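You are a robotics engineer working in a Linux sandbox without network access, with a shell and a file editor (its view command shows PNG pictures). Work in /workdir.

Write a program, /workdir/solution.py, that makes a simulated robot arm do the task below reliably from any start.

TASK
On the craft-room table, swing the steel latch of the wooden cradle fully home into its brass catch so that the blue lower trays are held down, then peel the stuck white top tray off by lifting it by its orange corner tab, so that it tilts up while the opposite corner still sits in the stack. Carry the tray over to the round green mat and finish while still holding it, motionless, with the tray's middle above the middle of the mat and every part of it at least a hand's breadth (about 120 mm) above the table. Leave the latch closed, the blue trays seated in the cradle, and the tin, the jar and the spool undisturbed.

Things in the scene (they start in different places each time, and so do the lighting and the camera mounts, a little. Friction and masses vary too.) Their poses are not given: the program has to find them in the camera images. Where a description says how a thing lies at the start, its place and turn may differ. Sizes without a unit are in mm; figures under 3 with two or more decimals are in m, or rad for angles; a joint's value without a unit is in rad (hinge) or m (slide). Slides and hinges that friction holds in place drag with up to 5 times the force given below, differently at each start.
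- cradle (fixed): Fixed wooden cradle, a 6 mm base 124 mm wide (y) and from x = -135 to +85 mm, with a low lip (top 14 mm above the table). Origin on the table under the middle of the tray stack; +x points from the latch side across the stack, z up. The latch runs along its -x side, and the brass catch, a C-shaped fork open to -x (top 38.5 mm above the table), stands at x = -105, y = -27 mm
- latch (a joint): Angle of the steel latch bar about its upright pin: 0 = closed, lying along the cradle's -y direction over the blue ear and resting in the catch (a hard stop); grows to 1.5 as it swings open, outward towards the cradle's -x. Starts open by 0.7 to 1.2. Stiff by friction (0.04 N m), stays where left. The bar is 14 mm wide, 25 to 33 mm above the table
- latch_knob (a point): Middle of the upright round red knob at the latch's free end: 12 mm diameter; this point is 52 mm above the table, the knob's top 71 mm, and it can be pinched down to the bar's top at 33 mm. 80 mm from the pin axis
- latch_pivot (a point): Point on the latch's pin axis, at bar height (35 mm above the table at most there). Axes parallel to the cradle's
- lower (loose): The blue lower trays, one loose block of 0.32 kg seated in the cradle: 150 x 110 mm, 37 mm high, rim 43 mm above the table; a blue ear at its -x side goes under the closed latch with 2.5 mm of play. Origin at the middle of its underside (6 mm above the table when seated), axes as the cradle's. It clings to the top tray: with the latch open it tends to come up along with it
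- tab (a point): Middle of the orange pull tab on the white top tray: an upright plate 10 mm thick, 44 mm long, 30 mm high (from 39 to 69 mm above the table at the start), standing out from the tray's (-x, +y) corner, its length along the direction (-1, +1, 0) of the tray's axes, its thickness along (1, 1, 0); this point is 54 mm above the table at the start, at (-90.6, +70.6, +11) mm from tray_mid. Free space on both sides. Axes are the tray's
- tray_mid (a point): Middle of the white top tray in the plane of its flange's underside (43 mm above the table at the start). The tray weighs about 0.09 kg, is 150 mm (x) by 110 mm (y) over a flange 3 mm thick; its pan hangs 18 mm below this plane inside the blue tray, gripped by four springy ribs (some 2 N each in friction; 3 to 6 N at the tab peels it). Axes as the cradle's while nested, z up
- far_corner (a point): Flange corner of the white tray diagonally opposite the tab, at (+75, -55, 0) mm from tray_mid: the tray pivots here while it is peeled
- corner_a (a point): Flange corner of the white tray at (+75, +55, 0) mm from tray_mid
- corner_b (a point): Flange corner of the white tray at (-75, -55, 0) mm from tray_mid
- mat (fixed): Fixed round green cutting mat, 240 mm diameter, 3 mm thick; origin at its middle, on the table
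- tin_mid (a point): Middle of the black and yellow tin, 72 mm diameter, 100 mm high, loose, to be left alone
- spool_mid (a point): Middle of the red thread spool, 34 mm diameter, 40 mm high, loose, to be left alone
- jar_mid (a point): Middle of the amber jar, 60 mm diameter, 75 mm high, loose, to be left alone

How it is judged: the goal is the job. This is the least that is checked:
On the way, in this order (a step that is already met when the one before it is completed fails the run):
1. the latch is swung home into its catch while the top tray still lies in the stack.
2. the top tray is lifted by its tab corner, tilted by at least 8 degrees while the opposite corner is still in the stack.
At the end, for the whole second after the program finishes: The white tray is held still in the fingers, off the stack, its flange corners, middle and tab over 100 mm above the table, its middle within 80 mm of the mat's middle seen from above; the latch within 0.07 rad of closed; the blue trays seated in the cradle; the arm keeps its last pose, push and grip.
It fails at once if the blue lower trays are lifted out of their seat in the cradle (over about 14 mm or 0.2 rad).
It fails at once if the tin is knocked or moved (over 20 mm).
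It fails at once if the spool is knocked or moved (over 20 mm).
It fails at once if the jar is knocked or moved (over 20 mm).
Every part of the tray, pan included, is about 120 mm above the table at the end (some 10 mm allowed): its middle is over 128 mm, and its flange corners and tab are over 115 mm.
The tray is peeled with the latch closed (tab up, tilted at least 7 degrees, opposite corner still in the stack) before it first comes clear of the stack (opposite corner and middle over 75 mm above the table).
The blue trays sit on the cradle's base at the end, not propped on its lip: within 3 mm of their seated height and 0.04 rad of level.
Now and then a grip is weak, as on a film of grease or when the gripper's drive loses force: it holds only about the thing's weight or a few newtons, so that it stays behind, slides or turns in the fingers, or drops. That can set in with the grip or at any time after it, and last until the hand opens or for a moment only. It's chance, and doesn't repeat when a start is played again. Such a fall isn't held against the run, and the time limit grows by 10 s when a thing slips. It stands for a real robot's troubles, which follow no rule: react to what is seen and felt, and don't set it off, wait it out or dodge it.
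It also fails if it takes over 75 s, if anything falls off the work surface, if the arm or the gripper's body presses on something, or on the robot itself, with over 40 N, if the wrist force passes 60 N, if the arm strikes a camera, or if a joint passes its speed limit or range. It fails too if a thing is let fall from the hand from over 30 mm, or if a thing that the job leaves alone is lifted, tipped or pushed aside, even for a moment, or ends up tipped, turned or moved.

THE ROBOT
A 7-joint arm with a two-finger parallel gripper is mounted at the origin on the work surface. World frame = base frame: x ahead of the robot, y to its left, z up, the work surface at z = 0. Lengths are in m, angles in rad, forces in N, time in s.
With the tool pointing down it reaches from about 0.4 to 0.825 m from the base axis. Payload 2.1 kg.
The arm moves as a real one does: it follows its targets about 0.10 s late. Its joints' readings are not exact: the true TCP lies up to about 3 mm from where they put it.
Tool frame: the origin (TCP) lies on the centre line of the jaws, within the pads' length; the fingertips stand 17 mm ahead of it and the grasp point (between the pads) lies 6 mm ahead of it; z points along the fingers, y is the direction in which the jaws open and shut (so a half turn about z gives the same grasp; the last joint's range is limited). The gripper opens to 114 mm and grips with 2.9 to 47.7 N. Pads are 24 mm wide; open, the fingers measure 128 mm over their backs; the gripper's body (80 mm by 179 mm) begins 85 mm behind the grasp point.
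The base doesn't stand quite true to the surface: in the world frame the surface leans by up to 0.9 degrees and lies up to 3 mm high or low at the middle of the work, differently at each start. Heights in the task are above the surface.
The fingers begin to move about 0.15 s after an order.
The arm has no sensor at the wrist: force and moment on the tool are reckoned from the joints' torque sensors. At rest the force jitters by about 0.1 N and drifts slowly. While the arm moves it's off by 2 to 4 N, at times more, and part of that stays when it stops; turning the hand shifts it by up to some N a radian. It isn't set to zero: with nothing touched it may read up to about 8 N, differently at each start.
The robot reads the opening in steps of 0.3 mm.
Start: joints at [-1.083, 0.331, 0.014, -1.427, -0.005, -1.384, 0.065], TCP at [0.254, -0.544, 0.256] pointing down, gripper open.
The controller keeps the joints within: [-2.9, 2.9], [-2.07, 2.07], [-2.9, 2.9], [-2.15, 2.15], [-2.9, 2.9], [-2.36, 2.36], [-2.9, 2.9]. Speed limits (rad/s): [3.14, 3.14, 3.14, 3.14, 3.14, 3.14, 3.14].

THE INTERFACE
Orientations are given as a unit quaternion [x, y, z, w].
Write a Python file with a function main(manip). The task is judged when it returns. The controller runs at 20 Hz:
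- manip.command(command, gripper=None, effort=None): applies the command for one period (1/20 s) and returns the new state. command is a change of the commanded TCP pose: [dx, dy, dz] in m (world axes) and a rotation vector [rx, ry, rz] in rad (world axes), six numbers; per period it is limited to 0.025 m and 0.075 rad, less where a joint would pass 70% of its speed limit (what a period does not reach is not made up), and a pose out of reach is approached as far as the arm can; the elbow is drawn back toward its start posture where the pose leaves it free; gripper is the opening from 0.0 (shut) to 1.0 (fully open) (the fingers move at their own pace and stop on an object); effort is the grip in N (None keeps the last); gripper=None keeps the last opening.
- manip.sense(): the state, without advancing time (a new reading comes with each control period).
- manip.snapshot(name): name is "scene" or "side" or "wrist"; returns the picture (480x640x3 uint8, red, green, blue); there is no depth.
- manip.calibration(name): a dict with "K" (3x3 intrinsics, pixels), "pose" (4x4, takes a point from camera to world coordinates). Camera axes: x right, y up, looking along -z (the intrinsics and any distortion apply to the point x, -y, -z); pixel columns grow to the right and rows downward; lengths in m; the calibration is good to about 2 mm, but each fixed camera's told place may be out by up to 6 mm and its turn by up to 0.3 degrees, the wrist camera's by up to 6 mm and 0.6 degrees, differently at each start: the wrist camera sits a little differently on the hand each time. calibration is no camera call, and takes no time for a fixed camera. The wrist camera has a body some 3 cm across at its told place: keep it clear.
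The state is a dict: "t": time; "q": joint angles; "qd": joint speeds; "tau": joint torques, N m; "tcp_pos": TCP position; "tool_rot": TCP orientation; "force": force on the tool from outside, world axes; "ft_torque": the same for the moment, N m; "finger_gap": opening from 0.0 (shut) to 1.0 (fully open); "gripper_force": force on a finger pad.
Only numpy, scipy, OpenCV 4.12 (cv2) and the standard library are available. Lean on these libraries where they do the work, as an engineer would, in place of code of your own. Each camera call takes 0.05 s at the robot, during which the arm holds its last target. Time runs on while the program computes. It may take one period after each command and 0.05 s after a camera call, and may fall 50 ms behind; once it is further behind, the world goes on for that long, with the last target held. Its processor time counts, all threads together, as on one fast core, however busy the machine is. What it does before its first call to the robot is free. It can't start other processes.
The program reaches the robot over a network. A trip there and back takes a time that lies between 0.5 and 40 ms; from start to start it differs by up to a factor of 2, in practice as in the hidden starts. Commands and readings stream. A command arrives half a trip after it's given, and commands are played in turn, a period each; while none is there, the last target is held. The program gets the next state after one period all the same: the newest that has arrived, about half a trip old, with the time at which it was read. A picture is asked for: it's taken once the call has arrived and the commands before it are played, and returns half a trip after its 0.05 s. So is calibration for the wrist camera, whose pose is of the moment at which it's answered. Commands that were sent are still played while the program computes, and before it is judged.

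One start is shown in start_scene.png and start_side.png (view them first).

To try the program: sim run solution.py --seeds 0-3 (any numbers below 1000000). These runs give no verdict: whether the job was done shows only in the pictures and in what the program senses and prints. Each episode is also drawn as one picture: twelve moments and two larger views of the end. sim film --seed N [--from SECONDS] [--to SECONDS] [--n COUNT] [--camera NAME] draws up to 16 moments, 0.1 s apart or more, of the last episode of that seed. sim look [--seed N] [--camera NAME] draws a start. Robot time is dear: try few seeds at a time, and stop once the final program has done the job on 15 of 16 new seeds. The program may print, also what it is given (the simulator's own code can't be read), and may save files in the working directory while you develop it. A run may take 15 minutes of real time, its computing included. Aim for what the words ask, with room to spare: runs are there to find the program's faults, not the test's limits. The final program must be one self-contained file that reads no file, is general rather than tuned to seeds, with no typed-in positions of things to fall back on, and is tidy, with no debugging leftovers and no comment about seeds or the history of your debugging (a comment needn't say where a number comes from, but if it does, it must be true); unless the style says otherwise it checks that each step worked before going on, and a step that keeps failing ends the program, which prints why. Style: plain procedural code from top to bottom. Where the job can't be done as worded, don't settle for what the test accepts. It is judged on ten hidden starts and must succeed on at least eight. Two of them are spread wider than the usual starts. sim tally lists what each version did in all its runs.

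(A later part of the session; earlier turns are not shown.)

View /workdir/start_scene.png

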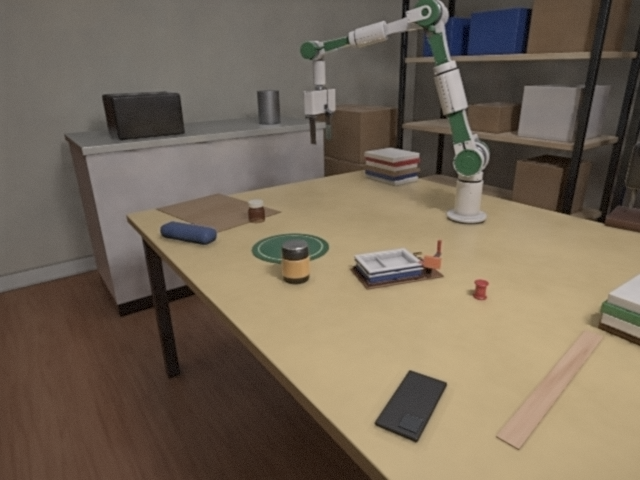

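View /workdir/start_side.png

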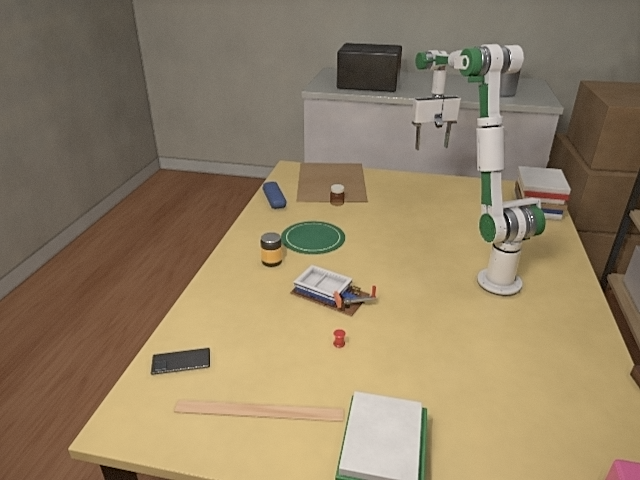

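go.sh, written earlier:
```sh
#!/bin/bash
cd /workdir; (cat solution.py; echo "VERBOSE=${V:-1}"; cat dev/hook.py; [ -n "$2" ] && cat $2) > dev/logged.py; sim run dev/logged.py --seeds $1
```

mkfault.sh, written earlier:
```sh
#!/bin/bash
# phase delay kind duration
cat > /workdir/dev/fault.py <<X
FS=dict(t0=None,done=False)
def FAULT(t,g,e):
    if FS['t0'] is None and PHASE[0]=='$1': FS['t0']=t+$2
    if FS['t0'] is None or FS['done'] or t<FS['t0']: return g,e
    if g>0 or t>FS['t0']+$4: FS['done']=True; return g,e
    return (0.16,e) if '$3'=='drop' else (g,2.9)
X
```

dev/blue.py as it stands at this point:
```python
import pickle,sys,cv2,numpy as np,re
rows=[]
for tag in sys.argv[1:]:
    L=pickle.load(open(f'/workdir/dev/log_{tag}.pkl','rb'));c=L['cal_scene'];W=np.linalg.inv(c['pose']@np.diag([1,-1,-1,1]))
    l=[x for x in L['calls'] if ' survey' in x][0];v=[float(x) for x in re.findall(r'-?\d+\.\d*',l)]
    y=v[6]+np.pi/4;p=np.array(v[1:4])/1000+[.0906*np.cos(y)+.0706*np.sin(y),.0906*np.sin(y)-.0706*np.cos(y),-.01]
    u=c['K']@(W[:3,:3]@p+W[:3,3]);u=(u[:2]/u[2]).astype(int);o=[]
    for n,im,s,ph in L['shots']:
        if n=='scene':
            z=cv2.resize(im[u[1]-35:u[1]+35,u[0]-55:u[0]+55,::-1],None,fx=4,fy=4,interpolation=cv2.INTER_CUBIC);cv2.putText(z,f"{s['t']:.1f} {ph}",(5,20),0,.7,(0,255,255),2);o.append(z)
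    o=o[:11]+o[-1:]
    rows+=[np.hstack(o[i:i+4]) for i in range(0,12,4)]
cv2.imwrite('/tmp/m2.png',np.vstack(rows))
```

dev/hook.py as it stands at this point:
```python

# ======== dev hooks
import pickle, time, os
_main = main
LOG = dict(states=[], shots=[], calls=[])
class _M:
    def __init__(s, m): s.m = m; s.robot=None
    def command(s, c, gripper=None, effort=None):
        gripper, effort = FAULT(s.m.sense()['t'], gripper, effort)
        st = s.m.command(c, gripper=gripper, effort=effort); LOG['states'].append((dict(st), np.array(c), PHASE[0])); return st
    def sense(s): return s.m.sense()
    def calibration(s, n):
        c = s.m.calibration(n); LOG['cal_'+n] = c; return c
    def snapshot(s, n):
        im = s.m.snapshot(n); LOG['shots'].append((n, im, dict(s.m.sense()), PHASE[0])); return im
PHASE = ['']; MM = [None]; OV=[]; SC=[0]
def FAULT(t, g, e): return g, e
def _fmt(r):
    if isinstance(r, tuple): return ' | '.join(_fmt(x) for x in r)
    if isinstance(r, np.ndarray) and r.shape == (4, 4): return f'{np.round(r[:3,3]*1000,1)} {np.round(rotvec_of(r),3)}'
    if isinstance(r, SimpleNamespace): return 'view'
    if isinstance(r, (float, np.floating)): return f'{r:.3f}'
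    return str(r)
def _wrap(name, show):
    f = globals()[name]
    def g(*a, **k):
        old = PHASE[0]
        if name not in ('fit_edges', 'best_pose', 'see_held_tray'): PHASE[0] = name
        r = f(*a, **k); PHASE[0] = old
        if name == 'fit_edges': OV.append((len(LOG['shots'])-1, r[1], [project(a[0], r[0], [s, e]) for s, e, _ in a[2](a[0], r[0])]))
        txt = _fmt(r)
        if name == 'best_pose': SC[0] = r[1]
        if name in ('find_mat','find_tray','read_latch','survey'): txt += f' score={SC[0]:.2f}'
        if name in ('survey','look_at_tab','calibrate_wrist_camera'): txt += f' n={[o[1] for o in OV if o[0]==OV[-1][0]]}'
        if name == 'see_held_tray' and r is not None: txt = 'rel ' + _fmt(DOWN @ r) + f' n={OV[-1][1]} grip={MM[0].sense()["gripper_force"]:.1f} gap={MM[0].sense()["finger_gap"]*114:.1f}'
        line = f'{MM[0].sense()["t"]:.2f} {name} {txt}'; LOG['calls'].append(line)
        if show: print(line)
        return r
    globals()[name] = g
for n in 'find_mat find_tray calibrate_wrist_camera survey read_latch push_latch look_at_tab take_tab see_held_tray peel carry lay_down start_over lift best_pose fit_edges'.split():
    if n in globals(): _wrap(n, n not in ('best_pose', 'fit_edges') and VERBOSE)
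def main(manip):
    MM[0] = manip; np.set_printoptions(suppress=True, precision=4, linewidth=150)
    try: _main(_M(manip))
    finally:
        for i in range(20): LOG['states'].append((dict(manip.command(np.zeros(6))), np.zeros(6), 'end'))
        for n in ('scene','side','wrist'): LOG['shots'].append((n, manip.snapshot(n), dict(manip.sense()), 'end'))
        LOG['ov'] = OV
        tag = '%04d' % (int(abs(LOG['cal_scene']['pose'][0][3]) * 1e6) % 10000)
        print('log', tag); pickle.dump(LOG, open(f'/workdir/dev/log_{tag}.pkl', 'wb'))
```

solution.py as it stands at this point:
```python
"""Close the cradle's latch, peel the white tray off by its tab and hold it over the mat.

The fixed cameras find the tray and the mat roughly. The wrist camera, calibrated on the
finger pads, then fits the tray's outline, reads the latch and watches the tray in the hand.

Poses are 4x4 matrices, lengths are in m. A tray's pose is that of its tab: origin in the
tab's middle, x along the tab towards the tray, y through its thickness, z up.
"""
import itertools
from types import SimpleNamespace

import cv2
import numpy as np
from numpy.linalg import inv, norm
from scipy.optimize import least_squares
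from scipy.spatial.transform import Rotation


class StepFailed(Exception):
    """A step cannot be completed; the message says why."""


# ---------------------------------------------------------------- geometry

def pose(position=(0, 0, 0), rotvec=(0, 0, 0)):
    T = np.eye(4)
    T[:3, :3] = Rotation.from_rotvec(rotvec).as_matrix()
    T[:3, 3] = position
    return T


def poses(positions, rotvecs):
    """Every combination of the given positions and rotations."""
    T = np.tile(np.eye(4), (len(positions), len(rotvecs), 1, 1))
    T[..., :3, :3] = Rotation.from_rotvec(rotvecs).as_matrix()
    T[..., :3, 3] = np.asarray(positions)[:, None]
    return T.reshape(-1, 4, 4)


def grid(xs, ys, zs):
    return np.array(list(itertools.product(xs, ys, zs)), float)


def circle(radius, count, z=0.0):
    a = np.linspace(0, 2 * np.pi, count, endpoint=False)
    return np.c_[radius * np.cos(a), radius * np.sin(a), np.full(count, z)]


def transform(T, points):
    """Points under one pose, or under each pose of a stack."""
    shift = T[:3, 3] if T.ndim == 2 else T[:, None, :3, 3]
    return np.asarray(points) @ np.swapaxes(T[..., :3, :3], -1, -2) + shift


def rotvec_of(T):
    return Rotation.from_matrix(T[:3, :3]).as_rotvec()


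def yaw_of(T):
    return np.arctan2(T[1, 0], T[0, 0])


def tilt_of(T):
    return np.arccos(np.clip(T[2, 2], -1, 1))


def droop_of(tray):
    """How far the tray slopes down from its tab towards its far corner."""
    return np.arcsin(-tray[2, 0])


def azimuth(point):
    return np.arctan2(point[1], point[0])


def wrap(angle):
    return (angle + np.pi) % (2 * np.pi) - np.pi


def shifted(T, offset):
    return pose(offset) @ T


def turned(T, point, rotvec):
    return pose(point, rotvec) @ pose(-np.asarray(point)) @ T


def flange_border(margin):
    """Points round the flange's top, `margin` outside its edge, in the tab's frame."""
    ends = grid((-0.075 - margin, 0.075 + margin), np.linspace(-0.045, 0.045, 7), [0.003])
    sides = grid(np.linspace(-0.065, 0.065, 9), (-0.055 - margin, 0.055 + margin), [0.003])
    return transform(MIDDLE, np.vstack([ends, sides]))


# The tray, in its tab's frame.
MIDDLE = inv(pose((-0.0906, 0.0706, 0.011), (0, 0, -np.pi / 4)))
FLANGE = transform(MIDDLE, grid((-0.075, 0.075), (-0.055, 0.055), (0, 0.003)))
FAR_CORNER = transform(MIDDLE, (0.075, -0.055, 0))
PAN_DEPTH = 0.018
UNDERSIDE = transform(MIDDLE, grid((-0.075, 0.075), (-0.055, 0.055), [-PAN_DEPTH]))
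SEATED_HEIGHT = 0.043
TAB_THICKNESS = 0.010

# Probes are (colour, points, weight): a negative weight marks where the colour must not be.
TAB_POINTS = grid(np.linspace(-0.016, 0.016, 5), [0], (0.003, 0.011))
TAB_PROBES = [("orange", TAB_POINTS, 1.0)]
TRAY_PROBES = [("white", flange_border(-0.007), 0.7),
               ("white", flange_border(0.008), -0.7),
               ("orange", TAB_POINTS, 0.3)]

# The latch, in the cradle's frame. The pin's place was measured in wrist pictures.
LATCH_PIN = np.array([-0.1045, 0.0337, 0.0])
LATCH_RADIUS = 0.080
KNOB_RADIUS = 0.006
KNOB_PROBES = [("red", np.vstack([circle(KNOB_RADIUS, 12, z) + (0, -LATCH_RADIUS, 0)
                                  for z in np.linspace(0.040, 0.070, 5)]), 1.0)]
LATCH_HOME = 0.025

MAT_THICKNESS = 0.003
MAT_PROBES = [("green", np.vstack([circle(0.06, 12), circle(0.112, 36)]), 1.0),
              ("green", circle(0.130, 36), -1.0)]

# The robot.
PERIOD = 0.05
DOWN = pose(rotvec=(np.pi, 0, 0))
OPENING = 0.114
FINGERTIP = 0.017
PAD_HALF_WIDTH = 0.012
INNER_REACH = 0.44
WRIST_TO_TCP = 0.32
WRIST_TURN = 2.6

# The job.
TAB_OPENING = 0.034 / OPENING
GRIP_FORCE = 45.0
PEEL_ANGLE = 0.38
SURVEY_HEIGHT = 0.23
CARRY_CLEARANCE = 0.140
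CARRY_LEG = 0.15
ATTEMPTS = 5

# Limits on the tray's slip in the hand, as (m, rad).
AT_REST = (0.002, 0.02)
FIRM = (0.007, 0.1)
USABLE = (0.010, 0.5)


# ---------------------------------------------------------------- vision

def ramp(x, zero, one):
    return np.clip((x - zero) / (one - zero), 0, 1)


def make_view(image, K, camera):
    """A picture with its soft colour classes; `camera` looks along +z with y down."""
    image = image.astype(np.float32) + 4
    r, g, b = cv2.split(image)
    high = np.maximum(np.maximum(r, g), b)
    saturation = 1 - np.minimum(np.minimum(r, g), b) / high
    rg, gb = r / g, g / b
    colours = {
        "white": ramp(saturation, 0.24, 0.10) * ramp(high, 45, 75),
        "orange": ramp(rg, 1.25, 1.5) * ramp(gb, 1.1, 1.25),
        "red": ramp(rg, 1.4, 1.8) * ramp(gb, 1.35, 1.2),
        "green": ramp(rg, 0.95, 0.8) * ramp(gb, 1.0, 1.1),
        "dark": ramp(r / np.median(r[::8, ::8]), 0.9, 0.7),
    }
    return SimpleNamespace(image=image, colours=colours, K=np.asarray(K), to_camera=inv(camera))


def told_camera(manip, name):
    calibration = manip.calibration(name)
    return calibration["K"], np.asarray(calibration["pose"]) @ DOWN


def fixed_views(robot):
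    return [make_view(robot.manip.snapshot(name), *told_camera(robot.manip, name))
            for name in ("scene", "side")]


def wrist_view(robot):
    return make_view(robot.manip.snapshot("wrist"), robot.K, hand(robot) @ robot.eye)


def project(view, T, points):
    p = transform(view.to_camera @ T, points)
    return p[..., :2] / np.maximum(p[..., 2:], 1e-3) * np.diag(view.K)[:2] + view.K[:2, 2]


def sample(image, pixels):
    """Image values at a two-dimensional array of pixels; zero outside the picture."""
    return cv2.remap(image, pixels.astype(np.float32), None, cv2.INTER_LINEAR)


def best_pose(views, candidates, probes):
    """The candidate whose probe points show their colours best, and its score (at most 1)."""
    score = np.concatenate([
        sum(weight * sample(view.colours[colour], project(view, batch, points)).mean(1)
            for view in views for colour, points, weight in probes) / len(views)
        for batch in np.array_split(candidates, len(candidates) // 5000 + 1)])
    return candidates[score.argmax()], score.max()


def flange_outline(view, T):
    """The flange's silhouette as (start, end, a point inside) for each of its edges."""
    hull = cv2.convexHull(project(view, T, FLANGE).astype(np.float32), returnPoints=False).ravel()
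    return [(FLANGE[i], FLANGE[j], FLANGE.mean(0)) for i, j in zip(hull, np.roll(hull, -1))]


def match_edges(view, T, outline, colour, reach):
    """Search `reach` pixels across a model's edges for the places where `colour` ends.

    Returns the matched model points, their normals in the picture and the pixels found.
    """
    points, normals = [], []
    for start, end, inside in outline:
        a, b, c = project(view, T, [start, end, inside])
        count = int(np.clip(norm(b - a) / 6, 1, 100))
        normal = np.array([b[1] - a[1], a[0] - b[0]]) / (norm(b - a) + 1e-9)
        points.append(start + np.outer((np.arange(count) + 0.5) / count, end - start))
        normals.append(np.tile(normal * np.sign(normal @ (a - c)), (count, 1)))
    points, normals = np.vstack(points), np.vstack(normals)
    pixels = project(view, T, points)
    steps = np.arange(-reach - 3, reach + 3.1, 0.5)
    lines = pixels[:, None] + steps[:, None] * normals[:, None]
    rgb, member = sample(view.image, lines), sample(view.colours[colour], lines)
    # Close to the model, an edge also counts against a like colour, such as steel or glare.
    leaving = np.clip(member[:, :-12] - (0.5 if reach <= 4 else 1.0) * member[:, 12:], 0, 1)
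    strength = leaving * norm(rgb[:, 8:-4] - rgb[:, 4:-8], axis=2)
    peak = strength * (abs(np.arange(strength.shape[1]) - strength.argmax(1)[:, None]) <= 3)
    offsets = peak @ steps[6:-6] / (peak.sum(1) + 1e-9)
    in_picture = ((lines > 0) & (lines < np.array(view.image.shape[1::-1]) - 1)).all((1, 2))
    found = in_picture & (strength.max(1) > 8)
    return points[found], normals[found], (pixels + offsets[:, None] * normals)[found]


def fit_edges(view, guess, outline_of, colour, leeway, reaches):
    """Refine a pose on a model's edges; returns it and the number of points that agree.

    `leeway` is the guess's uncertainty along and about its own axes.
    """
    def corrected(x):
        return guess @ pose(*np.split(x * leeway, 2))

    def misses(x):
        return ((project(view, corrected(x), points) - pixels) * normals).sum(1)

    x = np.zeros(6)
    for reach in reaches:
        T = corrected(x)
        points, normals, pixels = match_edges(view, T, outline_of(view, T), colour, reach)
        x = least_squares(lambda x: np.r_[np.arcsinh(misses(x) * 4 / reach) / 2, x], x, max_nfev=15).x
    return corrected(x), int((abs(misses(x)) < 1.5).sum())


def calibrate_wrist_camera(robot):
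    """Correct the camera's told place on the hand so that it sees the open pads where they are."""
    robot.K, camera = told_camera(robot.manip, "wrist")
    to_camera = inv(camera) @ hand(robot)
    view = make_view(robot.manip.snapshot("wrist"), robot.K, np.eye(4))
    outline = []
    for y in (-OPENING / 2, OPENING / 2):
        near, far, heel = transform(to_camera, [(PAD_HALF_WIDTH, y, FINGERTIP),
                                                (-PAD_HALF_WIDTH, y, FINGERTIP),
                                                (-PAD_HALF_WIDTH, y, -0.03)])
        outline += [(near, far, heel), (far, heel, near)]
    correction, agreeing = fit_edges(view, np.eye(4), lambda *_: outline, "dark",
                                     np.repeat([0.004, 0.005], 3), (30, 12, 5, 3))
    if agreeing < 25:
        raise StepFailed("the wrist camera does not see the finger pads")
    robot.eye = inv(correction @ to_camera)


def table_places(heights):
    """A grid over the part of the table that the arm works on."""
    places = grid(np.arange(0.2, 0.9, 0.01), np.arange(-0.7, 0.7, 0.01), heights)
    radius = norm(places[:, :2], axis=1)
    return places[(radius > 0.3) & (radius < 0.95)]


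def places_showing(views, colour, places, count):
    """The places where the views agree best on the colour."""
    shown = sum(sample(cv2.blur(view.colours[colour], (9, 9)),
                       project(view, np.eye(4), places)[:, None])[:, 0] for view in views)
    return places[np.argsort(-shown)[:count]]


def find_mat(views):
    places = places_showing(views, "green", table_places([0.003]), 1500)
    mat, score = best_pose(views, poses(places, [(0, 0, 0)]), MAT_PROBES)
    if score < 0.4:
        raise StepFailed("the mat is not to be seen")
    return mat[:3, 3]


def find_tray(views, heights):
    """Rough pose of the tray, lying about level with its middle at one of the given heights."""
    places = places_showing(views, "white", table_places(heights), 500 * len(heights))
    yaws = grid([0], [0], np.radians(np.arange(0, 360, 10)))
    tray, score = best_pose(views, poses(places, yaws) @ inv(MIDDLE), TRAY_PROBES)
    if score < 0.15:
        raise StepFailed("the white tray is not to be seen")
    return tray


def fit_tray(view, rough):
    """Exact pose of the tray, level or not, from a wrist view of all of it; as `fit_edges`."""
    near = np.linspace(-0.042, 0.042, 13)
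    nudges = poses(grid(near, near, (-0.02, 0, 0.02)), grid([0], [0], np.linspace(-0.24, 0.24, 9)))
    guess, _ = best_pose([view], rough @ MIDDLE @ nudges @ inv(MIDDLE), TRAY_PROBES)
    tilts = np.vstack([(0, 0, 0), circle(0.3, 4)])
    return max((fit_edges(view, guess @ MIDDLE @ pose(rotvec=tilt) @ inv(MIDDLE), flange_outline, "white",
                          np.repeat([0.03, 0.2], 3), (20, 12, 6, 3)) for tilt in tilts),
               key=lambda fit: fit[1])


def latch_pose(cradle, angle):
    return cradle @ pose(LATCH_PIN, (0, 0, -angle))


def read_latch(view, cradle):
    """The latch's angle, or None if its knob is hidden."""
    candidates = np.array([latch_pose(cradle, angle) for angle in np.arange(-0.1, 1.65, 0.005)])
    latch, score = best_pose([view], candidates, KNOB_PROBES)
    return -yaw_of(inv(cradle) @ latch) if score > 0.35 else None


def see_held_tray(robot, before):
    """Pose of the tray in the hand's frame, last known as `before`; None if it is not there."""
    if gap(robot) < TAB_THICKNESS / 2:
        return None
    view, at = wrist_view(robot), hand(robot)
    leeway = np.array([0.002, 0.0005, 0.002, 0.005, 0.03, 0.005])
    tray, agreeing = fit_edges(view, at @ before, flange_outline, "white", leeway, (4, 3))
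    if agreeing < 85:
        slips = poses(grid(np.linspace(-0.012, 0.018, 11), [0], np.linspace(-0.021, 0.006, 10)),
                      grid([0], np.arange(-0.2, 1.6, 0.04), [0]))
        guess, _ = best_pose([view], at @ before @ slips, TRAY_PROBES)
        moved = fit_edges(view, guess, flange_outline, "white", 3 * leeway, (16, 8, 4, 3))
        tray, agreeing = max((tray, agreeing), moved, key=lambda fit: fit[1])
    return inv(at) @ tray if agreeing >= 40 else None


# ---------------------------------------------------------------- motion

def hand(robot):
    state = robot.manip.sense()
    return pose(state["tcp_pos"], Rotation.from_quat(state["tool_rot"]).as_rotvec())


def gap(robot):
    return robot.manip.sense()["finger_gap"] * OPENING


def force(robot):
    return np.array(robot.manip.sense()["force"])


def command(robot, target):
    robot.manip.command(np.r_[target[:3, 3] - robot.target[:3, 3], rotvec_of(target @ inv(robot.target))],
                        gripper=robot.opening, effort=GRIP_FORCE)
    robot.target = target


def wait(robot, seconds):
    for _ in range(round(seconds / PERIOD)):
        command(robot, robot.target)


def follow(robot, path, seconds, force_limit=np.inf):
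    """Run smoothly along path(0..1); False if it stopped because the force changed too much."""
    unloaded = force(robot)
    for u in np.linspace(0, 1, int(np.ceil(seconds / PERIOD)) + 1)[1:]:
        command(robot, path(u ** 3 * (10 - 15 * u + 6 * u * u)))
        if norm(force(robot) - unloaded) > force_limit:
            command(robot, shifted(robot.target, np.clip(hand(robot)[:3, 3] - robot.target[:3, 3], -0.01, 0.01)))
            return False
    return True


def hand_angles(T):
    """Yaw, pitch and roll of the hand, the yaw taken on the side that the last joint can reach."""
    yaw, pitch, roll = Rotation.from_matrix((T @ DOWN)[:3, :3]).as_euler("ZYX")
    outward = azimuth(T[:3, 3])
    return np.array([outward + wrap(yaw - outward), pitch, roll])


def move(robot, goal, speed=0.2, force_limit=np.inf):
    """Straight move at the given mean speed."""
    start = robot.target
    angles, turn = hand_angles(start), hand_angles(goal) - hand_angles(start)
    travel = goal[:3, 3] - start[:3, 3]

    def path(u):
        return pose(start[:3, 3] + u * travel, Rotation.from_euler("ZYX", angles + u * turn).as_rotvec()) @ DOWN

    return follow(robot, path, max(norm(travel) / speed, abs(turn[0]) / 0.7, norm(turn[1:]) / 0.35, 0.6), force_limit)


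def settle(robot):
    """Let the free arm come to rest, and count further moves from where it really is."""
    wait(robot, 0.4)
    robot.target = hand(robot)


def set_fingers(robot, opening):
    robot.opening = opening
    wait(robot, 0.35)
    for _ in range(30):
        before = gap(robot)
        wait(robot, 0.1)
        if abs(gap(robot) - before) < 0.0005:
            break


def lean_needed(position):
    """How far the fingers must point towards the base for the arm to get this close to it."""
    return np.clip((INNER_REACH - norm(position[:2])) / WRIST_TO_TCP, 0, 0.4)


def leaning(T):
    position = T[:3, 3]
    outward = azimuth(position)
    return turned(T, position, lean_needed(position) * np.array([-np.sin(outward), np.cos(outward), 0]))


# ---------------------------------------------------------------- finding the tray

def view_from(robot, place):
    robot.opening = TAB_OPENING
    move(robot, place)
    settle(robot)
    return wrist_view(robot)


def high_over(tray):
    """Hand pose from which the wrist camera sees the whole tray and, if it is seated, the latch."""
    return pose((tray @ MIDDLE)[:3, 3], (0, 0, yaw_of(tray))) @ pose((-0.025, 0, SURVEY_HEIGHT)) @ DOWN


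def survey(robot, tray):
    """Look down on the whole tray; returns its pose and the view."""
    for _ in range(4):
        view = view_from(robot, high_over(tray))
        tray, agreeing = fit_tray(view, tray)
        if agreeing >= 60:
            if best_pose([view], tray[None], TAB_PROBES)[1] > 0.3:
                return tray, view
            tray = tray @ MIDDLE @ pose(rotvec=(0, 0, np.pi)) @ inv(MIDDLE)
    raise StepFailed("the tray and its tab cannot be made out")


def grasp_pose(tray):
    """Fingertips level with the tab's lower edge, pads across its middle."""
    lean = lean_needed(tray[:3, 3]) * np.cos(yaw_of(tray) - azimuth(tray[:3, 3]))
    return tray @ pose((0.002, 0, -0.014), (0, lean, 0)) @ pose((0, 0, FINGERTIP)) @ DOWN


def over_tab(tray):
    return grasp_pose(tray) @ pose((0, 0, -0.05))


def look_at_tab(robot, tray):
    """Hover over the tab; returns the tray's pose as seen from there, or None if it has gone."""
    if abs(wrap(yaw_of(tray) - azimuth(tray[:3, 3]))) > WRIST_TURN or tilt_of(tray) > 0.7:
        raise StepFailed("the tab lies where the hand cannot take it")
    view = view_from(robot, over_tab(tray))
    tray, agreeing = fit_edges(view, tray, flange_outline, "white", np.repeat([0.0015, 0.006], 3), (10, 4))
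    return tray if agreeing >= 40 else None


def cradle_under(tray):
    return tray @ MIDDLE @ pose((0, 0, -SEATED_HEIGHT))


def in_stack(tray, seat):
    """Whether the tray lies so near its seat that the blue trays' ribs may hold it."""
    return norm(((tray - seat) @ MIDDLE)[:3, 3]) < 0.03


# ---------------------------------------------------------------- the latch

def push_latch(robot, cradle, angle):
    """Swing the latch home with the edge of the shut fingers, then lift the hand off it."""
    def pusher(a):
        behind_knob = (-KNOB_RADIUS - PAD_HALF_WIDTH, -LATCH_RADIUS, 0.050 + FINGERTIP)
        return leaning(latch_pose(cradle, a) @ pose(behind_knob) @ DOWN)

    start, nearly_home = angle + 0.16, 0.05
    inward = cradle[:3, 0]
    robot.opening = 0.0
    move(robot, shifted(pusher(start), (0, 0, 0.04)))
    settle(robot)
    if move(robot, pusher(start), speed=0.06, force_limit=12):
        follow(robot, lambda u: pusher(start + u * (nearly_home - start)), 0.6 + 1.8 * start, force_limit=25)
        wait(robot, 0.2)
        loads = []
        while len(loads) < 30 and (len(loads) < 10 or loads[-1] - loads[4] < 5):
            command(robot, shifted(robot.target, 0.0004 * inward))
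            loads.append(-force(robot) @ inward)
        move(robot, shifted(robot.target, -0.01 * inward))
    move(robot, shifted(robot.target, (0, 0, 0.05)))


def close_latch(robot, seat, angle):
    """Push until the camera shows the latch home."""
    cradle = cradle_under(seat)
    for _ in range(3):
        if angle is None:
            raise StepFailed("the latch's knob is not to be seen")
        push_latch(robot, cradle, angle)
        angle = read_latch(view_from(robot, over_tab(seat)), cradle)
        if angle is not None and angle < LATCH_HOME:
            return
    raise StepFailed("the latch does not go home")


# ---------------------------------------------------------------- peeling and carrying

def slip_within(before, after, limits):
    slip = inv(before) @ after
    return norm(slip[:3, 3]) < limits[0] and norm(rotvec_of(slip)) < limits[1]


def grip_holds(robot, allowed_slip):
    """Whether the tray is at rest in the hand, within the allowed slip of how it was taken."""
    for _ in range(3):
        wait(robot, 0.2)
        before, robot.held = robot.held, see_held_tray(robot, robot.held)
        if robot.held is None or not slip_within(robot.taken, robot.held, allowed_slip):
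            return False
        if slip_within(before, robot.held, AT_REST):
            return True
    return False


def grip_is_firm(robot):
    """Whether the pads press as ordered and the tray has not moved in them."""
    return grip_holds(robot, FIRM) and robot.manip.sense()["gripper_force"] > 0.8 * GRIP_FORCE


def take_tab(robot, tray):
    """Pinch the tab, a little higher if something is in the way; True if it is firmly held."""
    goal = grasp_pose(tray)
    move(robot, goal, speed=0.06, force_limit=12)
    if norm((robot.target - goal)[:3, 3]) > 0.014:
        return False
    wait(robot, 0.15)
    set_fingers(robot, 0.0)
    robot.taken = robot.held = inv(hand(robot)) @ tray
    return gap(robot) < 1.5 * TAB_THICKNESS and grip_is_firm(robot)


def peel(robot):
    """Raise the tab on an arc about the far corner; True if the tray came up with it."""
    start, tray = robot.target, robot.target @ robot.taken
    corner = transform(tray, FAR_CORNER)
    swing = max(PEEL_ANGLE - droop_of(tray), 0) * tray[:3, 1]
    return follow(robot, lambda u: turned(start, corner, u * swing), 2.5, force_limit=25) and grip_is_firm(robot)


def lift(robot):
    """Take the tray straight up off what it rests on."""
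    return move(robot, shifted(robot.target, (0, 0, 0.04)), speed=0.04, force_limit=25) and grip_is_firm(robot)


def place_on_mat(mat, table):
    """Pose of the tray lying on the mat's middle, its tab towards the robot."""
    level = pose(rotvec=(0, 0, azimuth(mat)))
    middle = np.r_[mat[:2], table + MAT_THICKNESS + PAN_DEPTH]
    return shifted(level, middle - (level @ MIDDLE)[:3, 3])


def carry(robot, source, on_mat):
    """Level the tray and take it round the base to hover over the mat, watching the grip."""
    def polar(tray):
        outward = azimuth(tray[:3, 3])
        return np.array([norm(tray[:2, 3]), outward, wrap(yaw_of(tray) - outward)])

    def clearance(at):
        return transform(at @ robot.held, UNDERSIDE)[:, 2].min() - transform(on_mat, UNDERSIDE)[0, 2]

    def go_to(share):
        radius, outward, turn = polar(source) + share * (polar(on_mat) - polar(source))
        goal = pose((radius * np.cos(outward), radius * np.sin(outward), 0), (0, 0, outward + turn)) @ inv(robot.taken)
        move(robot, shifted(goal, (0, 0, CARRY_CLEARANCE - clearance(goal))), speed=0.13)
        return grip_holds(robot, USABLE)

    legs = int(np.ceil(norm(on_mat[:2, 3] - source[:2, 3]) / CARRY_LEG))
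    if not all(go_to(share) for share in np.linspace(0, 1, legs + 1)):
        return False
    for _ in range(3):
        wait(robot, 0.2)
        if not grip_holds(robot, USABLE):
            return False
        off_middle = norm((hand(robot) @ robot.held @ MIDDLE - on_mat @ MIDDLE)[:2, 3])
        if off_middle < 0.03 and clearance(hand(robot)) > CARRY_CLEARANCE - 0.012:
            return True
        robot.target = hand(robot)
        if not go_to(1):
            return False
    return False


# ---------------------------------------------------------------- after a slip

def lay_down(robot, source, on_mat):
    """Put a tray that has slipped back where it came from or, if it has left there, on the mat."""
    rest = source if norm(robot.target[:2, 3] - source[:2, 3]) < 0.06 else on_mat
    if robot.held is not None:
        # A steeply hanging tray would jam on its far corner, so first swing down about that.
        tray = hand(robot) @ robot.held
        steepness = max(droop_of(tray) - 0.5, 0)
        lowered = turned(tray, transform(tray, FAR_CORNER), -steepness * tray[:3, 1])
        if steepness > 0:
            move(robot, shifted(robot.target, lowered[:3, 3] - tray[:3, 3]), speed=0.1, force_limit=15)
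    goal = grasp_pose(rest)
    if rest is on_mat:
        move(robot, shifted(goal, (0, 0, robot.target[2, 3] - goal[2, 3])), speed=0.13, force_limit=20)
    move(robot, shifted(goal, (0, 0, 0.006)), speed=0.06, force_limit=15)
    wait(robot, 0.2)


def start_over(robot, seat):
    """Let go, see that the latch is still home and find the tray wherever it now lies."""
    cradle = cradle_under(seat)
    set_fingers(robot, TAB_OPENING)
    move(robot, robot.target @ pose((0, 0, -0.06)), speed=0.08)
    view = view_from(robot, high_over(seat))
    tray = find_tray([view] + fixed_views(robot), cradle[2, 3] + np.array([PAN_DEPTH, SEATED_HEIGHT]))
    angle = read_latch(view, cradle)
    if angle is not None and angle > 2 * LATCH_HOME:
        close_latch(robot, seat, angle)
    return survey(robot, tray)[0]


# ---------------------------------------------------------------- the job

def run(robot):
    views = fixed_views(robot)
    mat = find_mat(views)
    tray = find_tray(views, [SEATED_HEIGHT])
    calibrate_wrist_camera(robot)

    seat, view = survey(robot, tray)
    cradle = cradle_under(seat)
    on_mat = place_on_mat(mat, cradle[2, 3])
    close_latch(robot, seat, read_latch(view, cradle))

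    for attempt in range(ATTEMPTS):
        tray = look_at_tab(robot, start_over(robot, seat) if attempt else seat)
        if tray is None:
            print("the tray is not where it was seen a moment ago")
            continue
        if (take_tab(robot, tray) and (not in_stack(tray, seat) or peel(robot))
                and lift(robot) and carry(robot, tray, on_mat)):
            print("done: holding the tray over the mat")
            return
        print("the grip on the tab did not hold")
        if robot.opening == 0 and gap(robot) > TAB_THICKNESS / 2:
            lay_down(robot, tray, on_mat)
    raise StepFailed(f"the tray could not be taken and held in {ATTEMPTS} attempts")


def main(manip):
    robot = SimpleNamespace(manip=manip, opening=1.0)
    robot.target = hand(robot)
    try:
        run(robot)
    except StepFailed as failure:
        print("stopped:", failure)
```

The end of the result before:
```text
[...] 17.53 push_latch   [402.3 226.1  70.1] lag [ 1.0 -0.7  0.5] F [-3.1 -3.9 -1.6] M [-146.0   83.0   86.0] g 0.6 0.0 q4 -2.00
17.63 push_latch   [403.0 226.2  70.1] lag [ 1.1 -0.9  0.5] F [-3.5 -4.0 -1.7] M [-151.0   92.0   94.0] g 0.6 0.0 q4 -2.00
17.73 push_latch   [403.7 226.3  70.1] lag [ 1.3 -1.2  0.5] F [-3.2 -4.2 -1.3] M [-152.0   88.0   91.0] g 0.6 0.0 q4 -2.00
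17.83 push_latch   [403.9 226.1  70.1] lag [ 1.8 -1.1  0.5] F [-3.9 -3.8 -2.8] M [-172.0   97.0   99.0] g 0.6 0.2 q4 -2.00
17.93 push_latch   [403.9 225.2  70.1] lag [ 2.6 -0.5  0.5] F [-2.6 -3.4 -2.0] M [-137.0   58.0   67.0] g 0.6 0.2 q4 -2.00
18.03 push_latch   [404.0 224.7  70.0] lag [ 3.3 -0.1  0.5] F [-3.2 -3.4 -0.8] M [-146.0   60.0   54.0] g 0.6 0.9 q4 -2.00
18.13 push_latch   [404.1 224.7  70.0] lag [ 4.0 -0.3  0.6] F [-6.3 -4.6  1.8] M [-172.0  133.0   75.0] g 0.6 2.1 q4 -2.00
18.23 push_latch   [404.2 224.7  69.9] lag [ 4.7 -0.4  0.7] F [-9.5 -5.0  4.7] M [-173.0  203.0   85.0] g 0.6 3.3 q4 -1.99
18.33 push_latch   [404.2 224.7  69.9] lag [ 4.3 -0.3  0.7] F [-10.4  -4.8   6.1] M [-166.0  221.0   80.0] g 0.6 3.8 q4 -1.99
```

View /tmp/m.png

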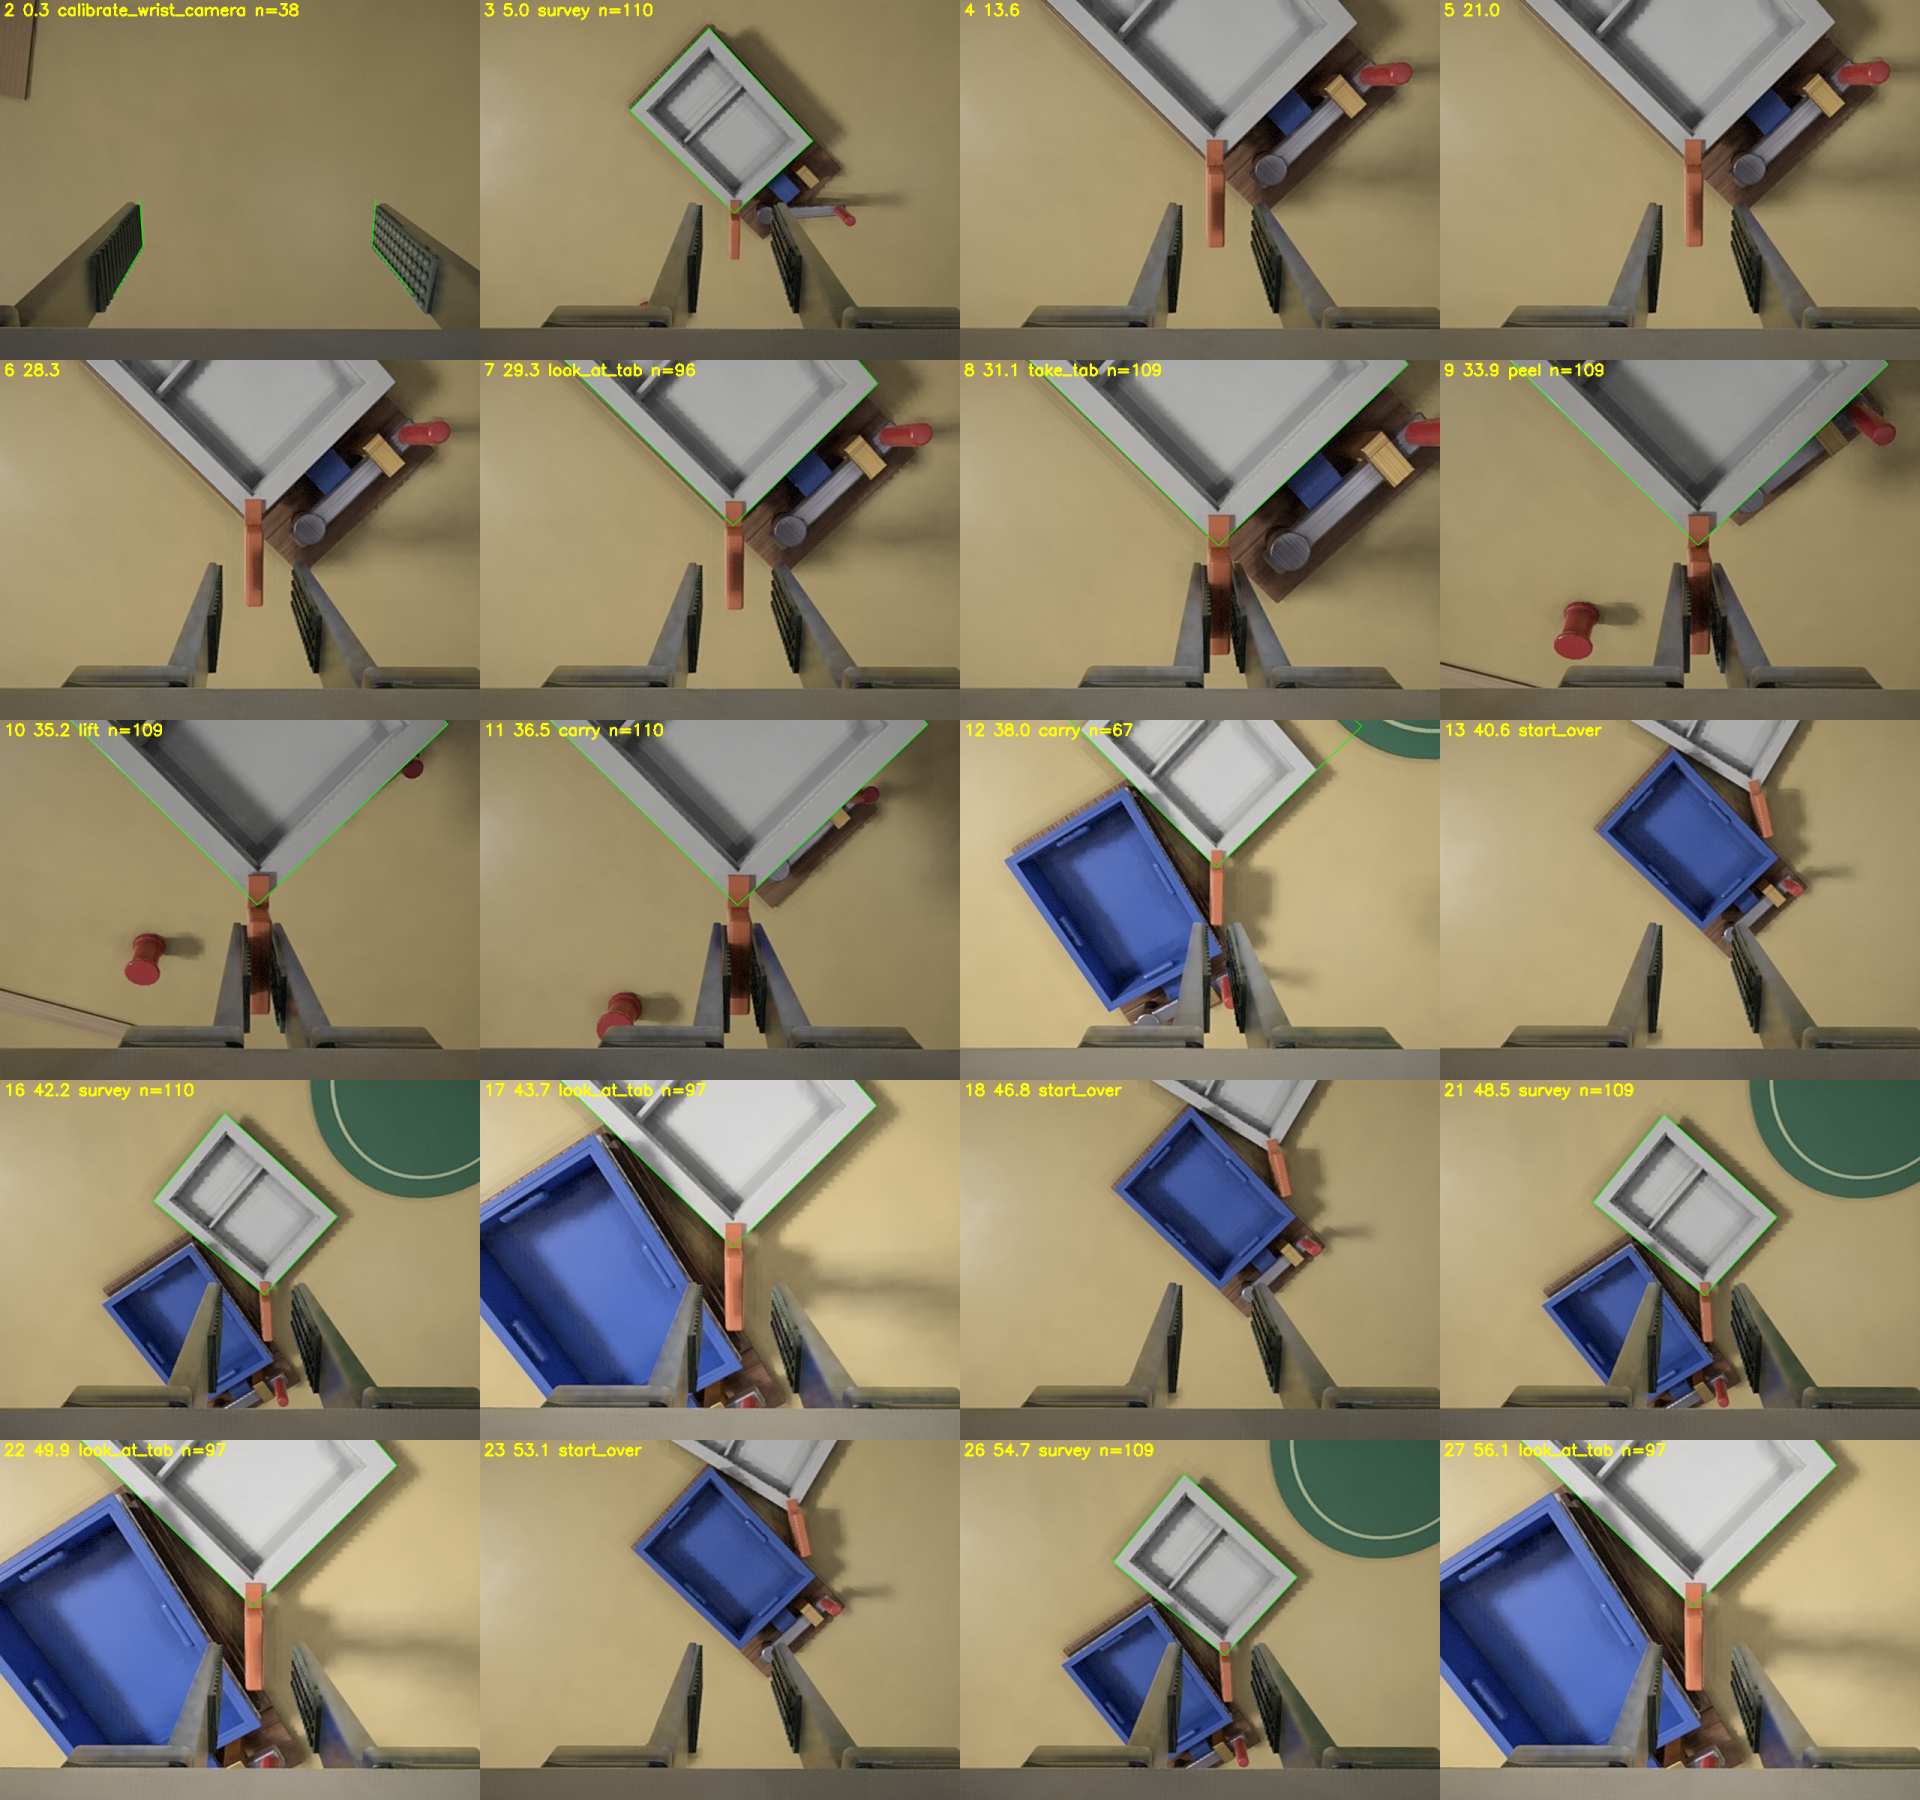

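```bash
cd /workdir; python3 - <<'E'
s=open('/workdir/solution.py').read()
def rep(a,b):
    global s
    assert a in s,a
    s=s.replace(a,b)
def between(a,b,new):
    global s
    i=s.index(a);j=s.index(b,i);s=s[:i]+new+s[j:]
between("def flange_outline","def match_edges",'''def silhouette(corners, view, T):
    """A convex body's outline as (start, end, a point inside) for each of its edges."""
    hull = cv2.convexHull(project(view, T, corners).astype(np.float32), returnPoints=False).ravel()
    return [(corners[i], corners[j], corners.mean(0)) for i, j in zip(hull, np.roll(hull, -1))]


''')
rep("from types import","from functools import partial\nfrom types import")
rep('''def calibrate_wrist_camera''','''def fit_flange(view, guess, leeway, reaches):
    return fit_edges(view, guess, partial(silhouette, FLANGE), "white", leeway, reaches)


def calibrate_wrist_camera''')
rep('''fit_edges(view, guess @ MIDDLE @ pose(rotvec=tilt) @ inv(MIDDLE), flange_outline, "white",
                          np''','''fit_flange(view, guess @ MIDDLE @ pose(rotvec=tilt) @ inv(MIDDLE),
                           np''')
rep('fit_edges(view, at @ before, flange_outline, "white",','fit_flange(view, at @ before,')
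rep('fit_edges(view, guess, flange_outline, "white",','fit_flange(view, guess,')
rep('fit_edges(view, tray, flange_outline, "white",','fit_flange(view, tray,')
between("KNOB_PROBES =","LATCH_HOME",'''KNOB = np.vstack([circle(KNOB_RADIUS, 12, z) for z in (0.033, 0.046, 0.058, 0.071)]) - (0, LATCH_RADIUS, 0)
KNOB_PROBES = [("red", KNOB, 1.0)]
''')
rep('''    return -yaw_of(inv(cradle) @ latch) if score > 0.35 else None
''','''    if score < 0.2:
        return None
    leeway = np.array([0, 0.001, 0.001, 0, 0, 0.1])
    latch, _ = fit_edges(view, latch, partial(silhouette, KNOB), "red", leeway, (6, 5))
    return -yaw_of(inv(cradle) @ latch)
''')
open('/workdir/solution.py','w').write(s)
E
cat > dev/relatch.py <<'E'
import sys,pickle,re,glob;sys.path.insert(0,'/workdir')
import solution as S,numpy as np,cv2
from solution import *
class M:
    def sense(s):return s.st
    def snapshot(s,n):return s.im
    def calibration(s,n):return s.L['cal_'+n]
bp=S.best_pose;fe=S.fit_edges;B=[0,0]
def bp2(*a):
    o=bp(*a);B[0]=o[1];return o
def fe2(*a):
    o=fe(*a);B[1]=o[1];return o
S.best_pose=bp2;S.fit_edges=fe2
for f in sorted(glob.glob('/workdir/dev/log_*.pkl')):
    m=M();m.L=L=pickle.load(open(f,'rb'));r=SimpleNamespace(manip=m);cr=None;print(f[-8:-4],end=' ');held=False
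    for n,im,st,ph in L['shots']:
        if n!='wrist':continue
        m.im,m.st=im,st
        if ph.startswith('calib'): calibrate_wrist_camera(r)
        elif ph=='survey' and cr is None:
            v=[float(x) for x in re.findall(r'-?\d+\.\d*',[x for x in L['calls'] if ' find_tray ' in x][0])];vw=wrist_view(r)
            seat=fit_tray(vw,pose(np.array(v[1:4])/1000,v[4:7]))[0];cr=cradle_under(seat);print(f'open {read_latch(vw,cr):.3f} ({B[0]:.2f},{B[1]})',end=' | ')
        elif ph in('look_at_tab','') and not held:
            vw=wrist_view(r);t=fit_flange(vw,seat,np.repeat([.0015,.006],3),(10,4))[0];print(f'{read_latch(vw,cr):.3f}/{read_latch(vw,cradle_under(t)):.3f} ({B[0]:.2f},{B[1]})',end=' ')
        elif ph=='take_tab':held=True
        elif ph=='start_over':print(f'far {read_latch(wrist_view(r),cr):.3f} ({B[0]:.2f})',end=' ')
    print()
E
python3 dev/relatch.py
```

```text
0580 open 1.185 (0.50,17) | 0.007/0.002 (0.53,13) 
1595 open 1.014 (0.37,12) | 0.006/0.003 (0.55,18) 
1834 open 1.058 (0.41,14) | -0.001/0.002 (0.55,11) 
2297 open 0.800 (0.30,12) | -0.004/0.003 (0.55,14) 
7927 open 0.708 (0.44,14) | 0.000/0.000 (0.63,24) 0.000/0.000 (0.63,21) -0.000/0.000 (0.63,22) 0.002/0.001 (0.64,23) far -0.009 (0.55) far -0.009 (0.54) far -0.009 (0.54) far -0.009 (0.53) 
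8949 open 0.911 (0.38,14) | 0.009/0.005 (0.55,14) 0.001/0.004 (0.57,13) far -0.001 (0.49) far -0.002 (0.46) 
9310 open 0.747 (0.40,11) | -0.000/0.001 (0.56,17)
```

```bash
cd /workdir; python3 - <<'E'
s=open('/workdir/solution.py').read()
def rep(a,b):
    global s
    assert a in s,a
    s=s.replace(a,b)
def between(a,b,new):
    global s
    i=s.index(a);j=s.index(b,i);s=s[:i]+new+s[j:]
between("KNOB = np","MAT_THICK",'''KNOB = np.vstack([circle(KNOB_RADIUS, 12, z) for z in (0.033, 0.071)]) - (0, LATCH_RADIUS, 0)
KNOB_PROBES = [("red", np.vstack([circle(0.7 * KNOB_RADIUS, 8, z) for z in (0.045, 0.057, 0.069)])
                - (0, LATCH_RADIUS, 0), 1.0)]
LATCH_HOME = 0.035

# What the fingers must miss, as (lowest corner, highest corner) in the cradle's frame.
OBSTACLES = np.array([
    [(-2.0, -2.0, -1.0), (2.0, 2.0, MAT_THICKNESS)],            # table and mat
    [(-0.135, -0.062, 0.0), (0.085, 0.062, 0.014)],             # base and lip
    [(-0.075, -0.055, 0.0), (0.075, 0.055, SEATED_HEIGHT)],     # blue trays
    [(-0.114, -0.055, 0.0), (-0.095, 0.043, 0.036)],            # closed latch
    [(-0.118, -0.034, 0.0), (-0.075, 0.012, 0.039)],            # catch and blue ear
    [(-0.111, -0.053, 0.0), (-0.098, -0.040, 0.071)],           # knob
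])

''')
rep("\nMAT_THICKNESS = 0.003\nMAT_PROBES","\nMAT_PROBES")
i=s.index("MAT_PROBES = [");j=s.index("# The robot.");blk=s[i:j];s=s[:i]+s[j:]
rep("# The latch, in the cradle","MAT_THICKNESS = 0.003\n"+blk+"# The latch, in the cradle")
rep("PAD_HALF_WIDTH = 0.012\n","PAD_HALF_WIDTH = 0.012\nFINGER_THICKNESS = 0.007\n")
rep("TAB_OPENING = 0.034 / OPENING","TAB_OPENING = 0.034")
rep("gripper=robot.opening,","gripper=robot.opening / OPENING,")
rep("opening=1.0)","opening=OPENING)")
rep("if score < 0.2:\n        return None","if score < 0.25:\n        return None")
between("def grasp_pose","def look_at_tab",'''def grasp_pose(tray, along=0.002, rise=0.0):
    """Hand pose with the pads across the tab and the fingertips `rise` above its lower edge."""
    lean = lean_needed(tray[:3, 3]) * np.cos(yaw_of(tray) - azimuth(tray[:3, 3]))
    return tray @ pose((along, 0, rise - 0.014), (0, lean, 0)) @ pose((0, 0, FINGERTIP)) @ DOWN


def choose_grasp(tray, cradle):
    """The deepest, then widest, grasp that keeps the fingers off the cradle: (hand pose, opening)."""
    def room(grasp):
        place, opening = grasp
        sides = np.outer((-1, 1), (opening / 2, opening / 2 + FINGER_THICKNESS)).ravel()
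        fingers = grid(np.linspace(-PAD_HALF_WIDTH, PAD_HALF_WIDTH, 5), sides, FINGERTIP - np.arange(0, 0.06, 0.01))
        points = transform(inv(cradle) @ place, fingers)[:, None]
        return min(np.maximum(OBSTACLES[:, 0] - points, points - OBSTACLES[:, 1]).max(2).min(), 0.003)

    return max(((grasp_pose(tray, along, rise), opening)
                for rise in (0, 0.006, 0.012)
                for opening in (TAB_OPENING, 0.024, 0.017)
                for along in (0.002, 0.009, -0.007, -0.014)), key=room)


def over_tab(tray):
    return grasp_pose(tray) @ pose((0, 0, -0.06))


''')
between("def take_tab","    wait(robot, 0.15)",'''def take_tab(robot, tray, goal, opening):
    """Pinch the tab, a little higher if something is in the way; True if it is firmly held."""
    robot.opening = opening
    move(robot, goal @ pose((0, 0, -0.04)))
    move(robot, goal, speed=0.04, force_limit=12)
    if norm((robot.target - goal)[:3, 3]) > 0.014:
        return False
''')
rep("    goal = grasp_pose(rest)\n    if rest is on_mat:","    if away:")
rep('''    rest = source if norm(robot.target[:2, 3] - source[:2, 3]) < 0.06 else on_mat
''','''    away = norm(robot.target[:2, 3] - taken_at[:2, 3]) > 0.06
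    goal = grasp_pose(on_mat) if away else taken_at
''')
rep("def lay_down(robot, source, on_mat):","def lay_down(robot, taken_at, on_mat):")
rep('''"""Let go, see that the latch is still home and find the tray wherever it now lies."""
    cradle = cradle_under(seat)
    set_fingers(robot, TAB_OPENING)
    move(robot, robot.target @ pose((0, 0, -0.06)), speed=0.08)
''','''"""See that the latch is still home and find the tray wherever it now lies."""
    cradle = cradle_under(seat)
''')
rep("angle > 2 * LATCH_HOME","angle > LATCH_HOME")
rep('''        if (take_tab(robot, tray) and''','''        grasp, opening = choose_grasp(tray, cradle)
        if (take_tab(robot, tray, grasp, opening) and''')
rep('''            lay_down(robot, tray, on_mat)
''','''            lay_down(robot, grasp, on_mat)
        set_fingers(robot, opening)
        move(robot, robot.target @ pose((0, 0, -0.06)), speed=0.08)
''')
open('/workdir/solution.py','w').write(s)
E
python3 dev/relatch.py; python3 - <<'E'
import sys;sys.path.insert(0,'/workdir')
from solution import *
np.set_printoptions(suppress=True,precision=4)
seat=pose((.4559,.3342,.057),(0,0,-.98));cr=cradle_under(seat)
for t in(seat,pose((.4833,.1802,.0301),(.01,.009,-.716))):
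    g,o=choose_grasp(t,cr);print((inv(t)@g)[:3,3],o)
E
sed -i 's/start_over lift/start_over lift choose_grasp/' dev/hook.py
dev/mkfault.sh carry 2.1 drop 0.4; dev/go.sh 5 dev/fault.py
```

```text
0580 open 1.184 (0.83,17) | -0.003/0.003 (0.91,14) 
1595 open 1.018 (0.65,14) | 0.004/0.001 (0.90,19) 
1834 open 1.058 (0.73,12) | -0.005/-0.002 (0.91,12) 
2297 open 0.801 (0.58,13) | -0.010/0.004 (0.90,16) 
7927 open 0.708 (0.71,14) | -0.000/0.001 (1.00,24) -0.001/-0.000 (1.00,21) -0.000/0.000 (0.99,22) 0.002/-0.000 (0.99,22) far -0.009 (0.86) far -0.010 (0.86) far -0.009 (0.86) far -0.009 (0.86) 
8949 open 0.913 (0.64,14) | -0.000/0.002 (0.92,15) 0.001/0.002 (0.95,14) far -0.003 (0.78) far -0.001 (0.78) 
9310 open 0.743 (0.67,10) | 0.003/0.001 (0.96,17) 
[0.002 0.    0.003] 0.034
[0.009 0.    0.009] 0.017
seed 5: ran (40.29 s, 0.7 s of it while the program computed)
  peaks (forces smoothed over 0.04 s; joint_speed as a share of its limit): {'wrist_N': 10.49, 'joint_speed': 0.47}
  printed:
    0.10 find_mat [ 0.54  -0.1    0.003] score=0.65
    0.20 find_tray [453.  335.3  54. ] [ 0.    0.   -0.96] score=0.59
    0.26 calibrate_wrist_camera None n=[39]
    5.11 survey [455.9 334.1  57.1] [ 0.005  0.002 -0.98 ] | view score=1.00 n=[110, 109, 109, 110, 110]
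    5.11 read_latch 0.711 score=0.72
    12.21 push_latch None
    13.76 read_latch 0.002 score=0.97
    14.81 look_at_tab [455.6 334.4  56.2] [ 0.007  0.003 -0.981] n=[94]
    14.81 choose_grasp [451.7 340.2  59.2] [-2.766  1.476  0.005] | 0.034
    17.36 see_held_tray rel [ 7.   0.2 -3.2] [-0.     0.006 -0.007] n=97 grip=44.9 gap=9.8
    17.36 take_tab True
    20.12 see_held_tray rel [ 7.1  0.4 -3.5] [-0.    -0.    -0.008] n=96 grip=44.9 gap=9.8
    20.12 peel True
    21.42 see_held_tray rel [ 7.2  0.6 -3.6] [-0.    -0.004 -0.009] n=95 grip=44.9 gap=9.8
    21.42 lift True
    22.77 see_held_tray rel [ 7.1  0.5 -3.5] [-0.     0.001 -0.008] n=96 grip=44.9 gap=9.8
    24.32 see_held_tray rel [ 21.6  -1.  -22.8] [ 0.001  0.3   -0.011] n=67 grip=0.0 gap=1.4
    24.32 carry False
    the grip on the tab did not hold
    27.21 find_tray [478.5 173.8  31.8] [ 0.     0.    -0.611] score=0.44
    27.21 read_latch -0.008 score=0.86
    28.52 survey [481.5 176.7  29.9] [ 0.003  0.003 -0.707] | view score=1.00 n=[108, 108, 108, 109, 108]
    28.52 start_over [481.5 176.7  29.9] [ 0.003  0.003 -0.707]
    29.88 look_at_tab [481.3 177.7  29.4] [ 0.004  0.004 -0.706] n=[94]
    29.88 choose_grasp [488.2 171.9  38.4] [-2.944  1.085  0.006] | 0.024
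    32.33 see_held_tray rel [-8.5  0.7 -8.3] [ 0.002  0.004 -0.007] n=116 grip=44.8 gap=9.8
    32.33 take_tab True
    33.58 see_held_tray rel [-8.6  0.8 -8.8] [ 0.002 -0.    -0.008] n=116 grip=44.8 gap=9.8
    33.58 lift True
    34.68 see_held_tray rel [-8.5  1.  -9.2] [ 0.002 -0.006 -0.009] n=115 grip=44.8 gap=9.8
    36.08 see_held_tray rel [-8.6  0.8 -9.5] [ 0.002 -0.007 -0.009] n=115 grip=44.8 gap=9.8
    37.38 see_held_tray rel [-8.5  0.7 -8.8] [ 0.002  0.009 -0.006] n=110 grip=44.8 gap=9.8
    37.83 see_held_tray rel [-8.4  0.7 -8.5] [ 0.002  0.012 -0.006] n=112 grip=44.8 gap=9.8
    37.83 carry True
    done: holding the tray over the mat
    log 7927
seed 5 drawn, picture: /workdir/pics/film_10_5.png
1 run
```

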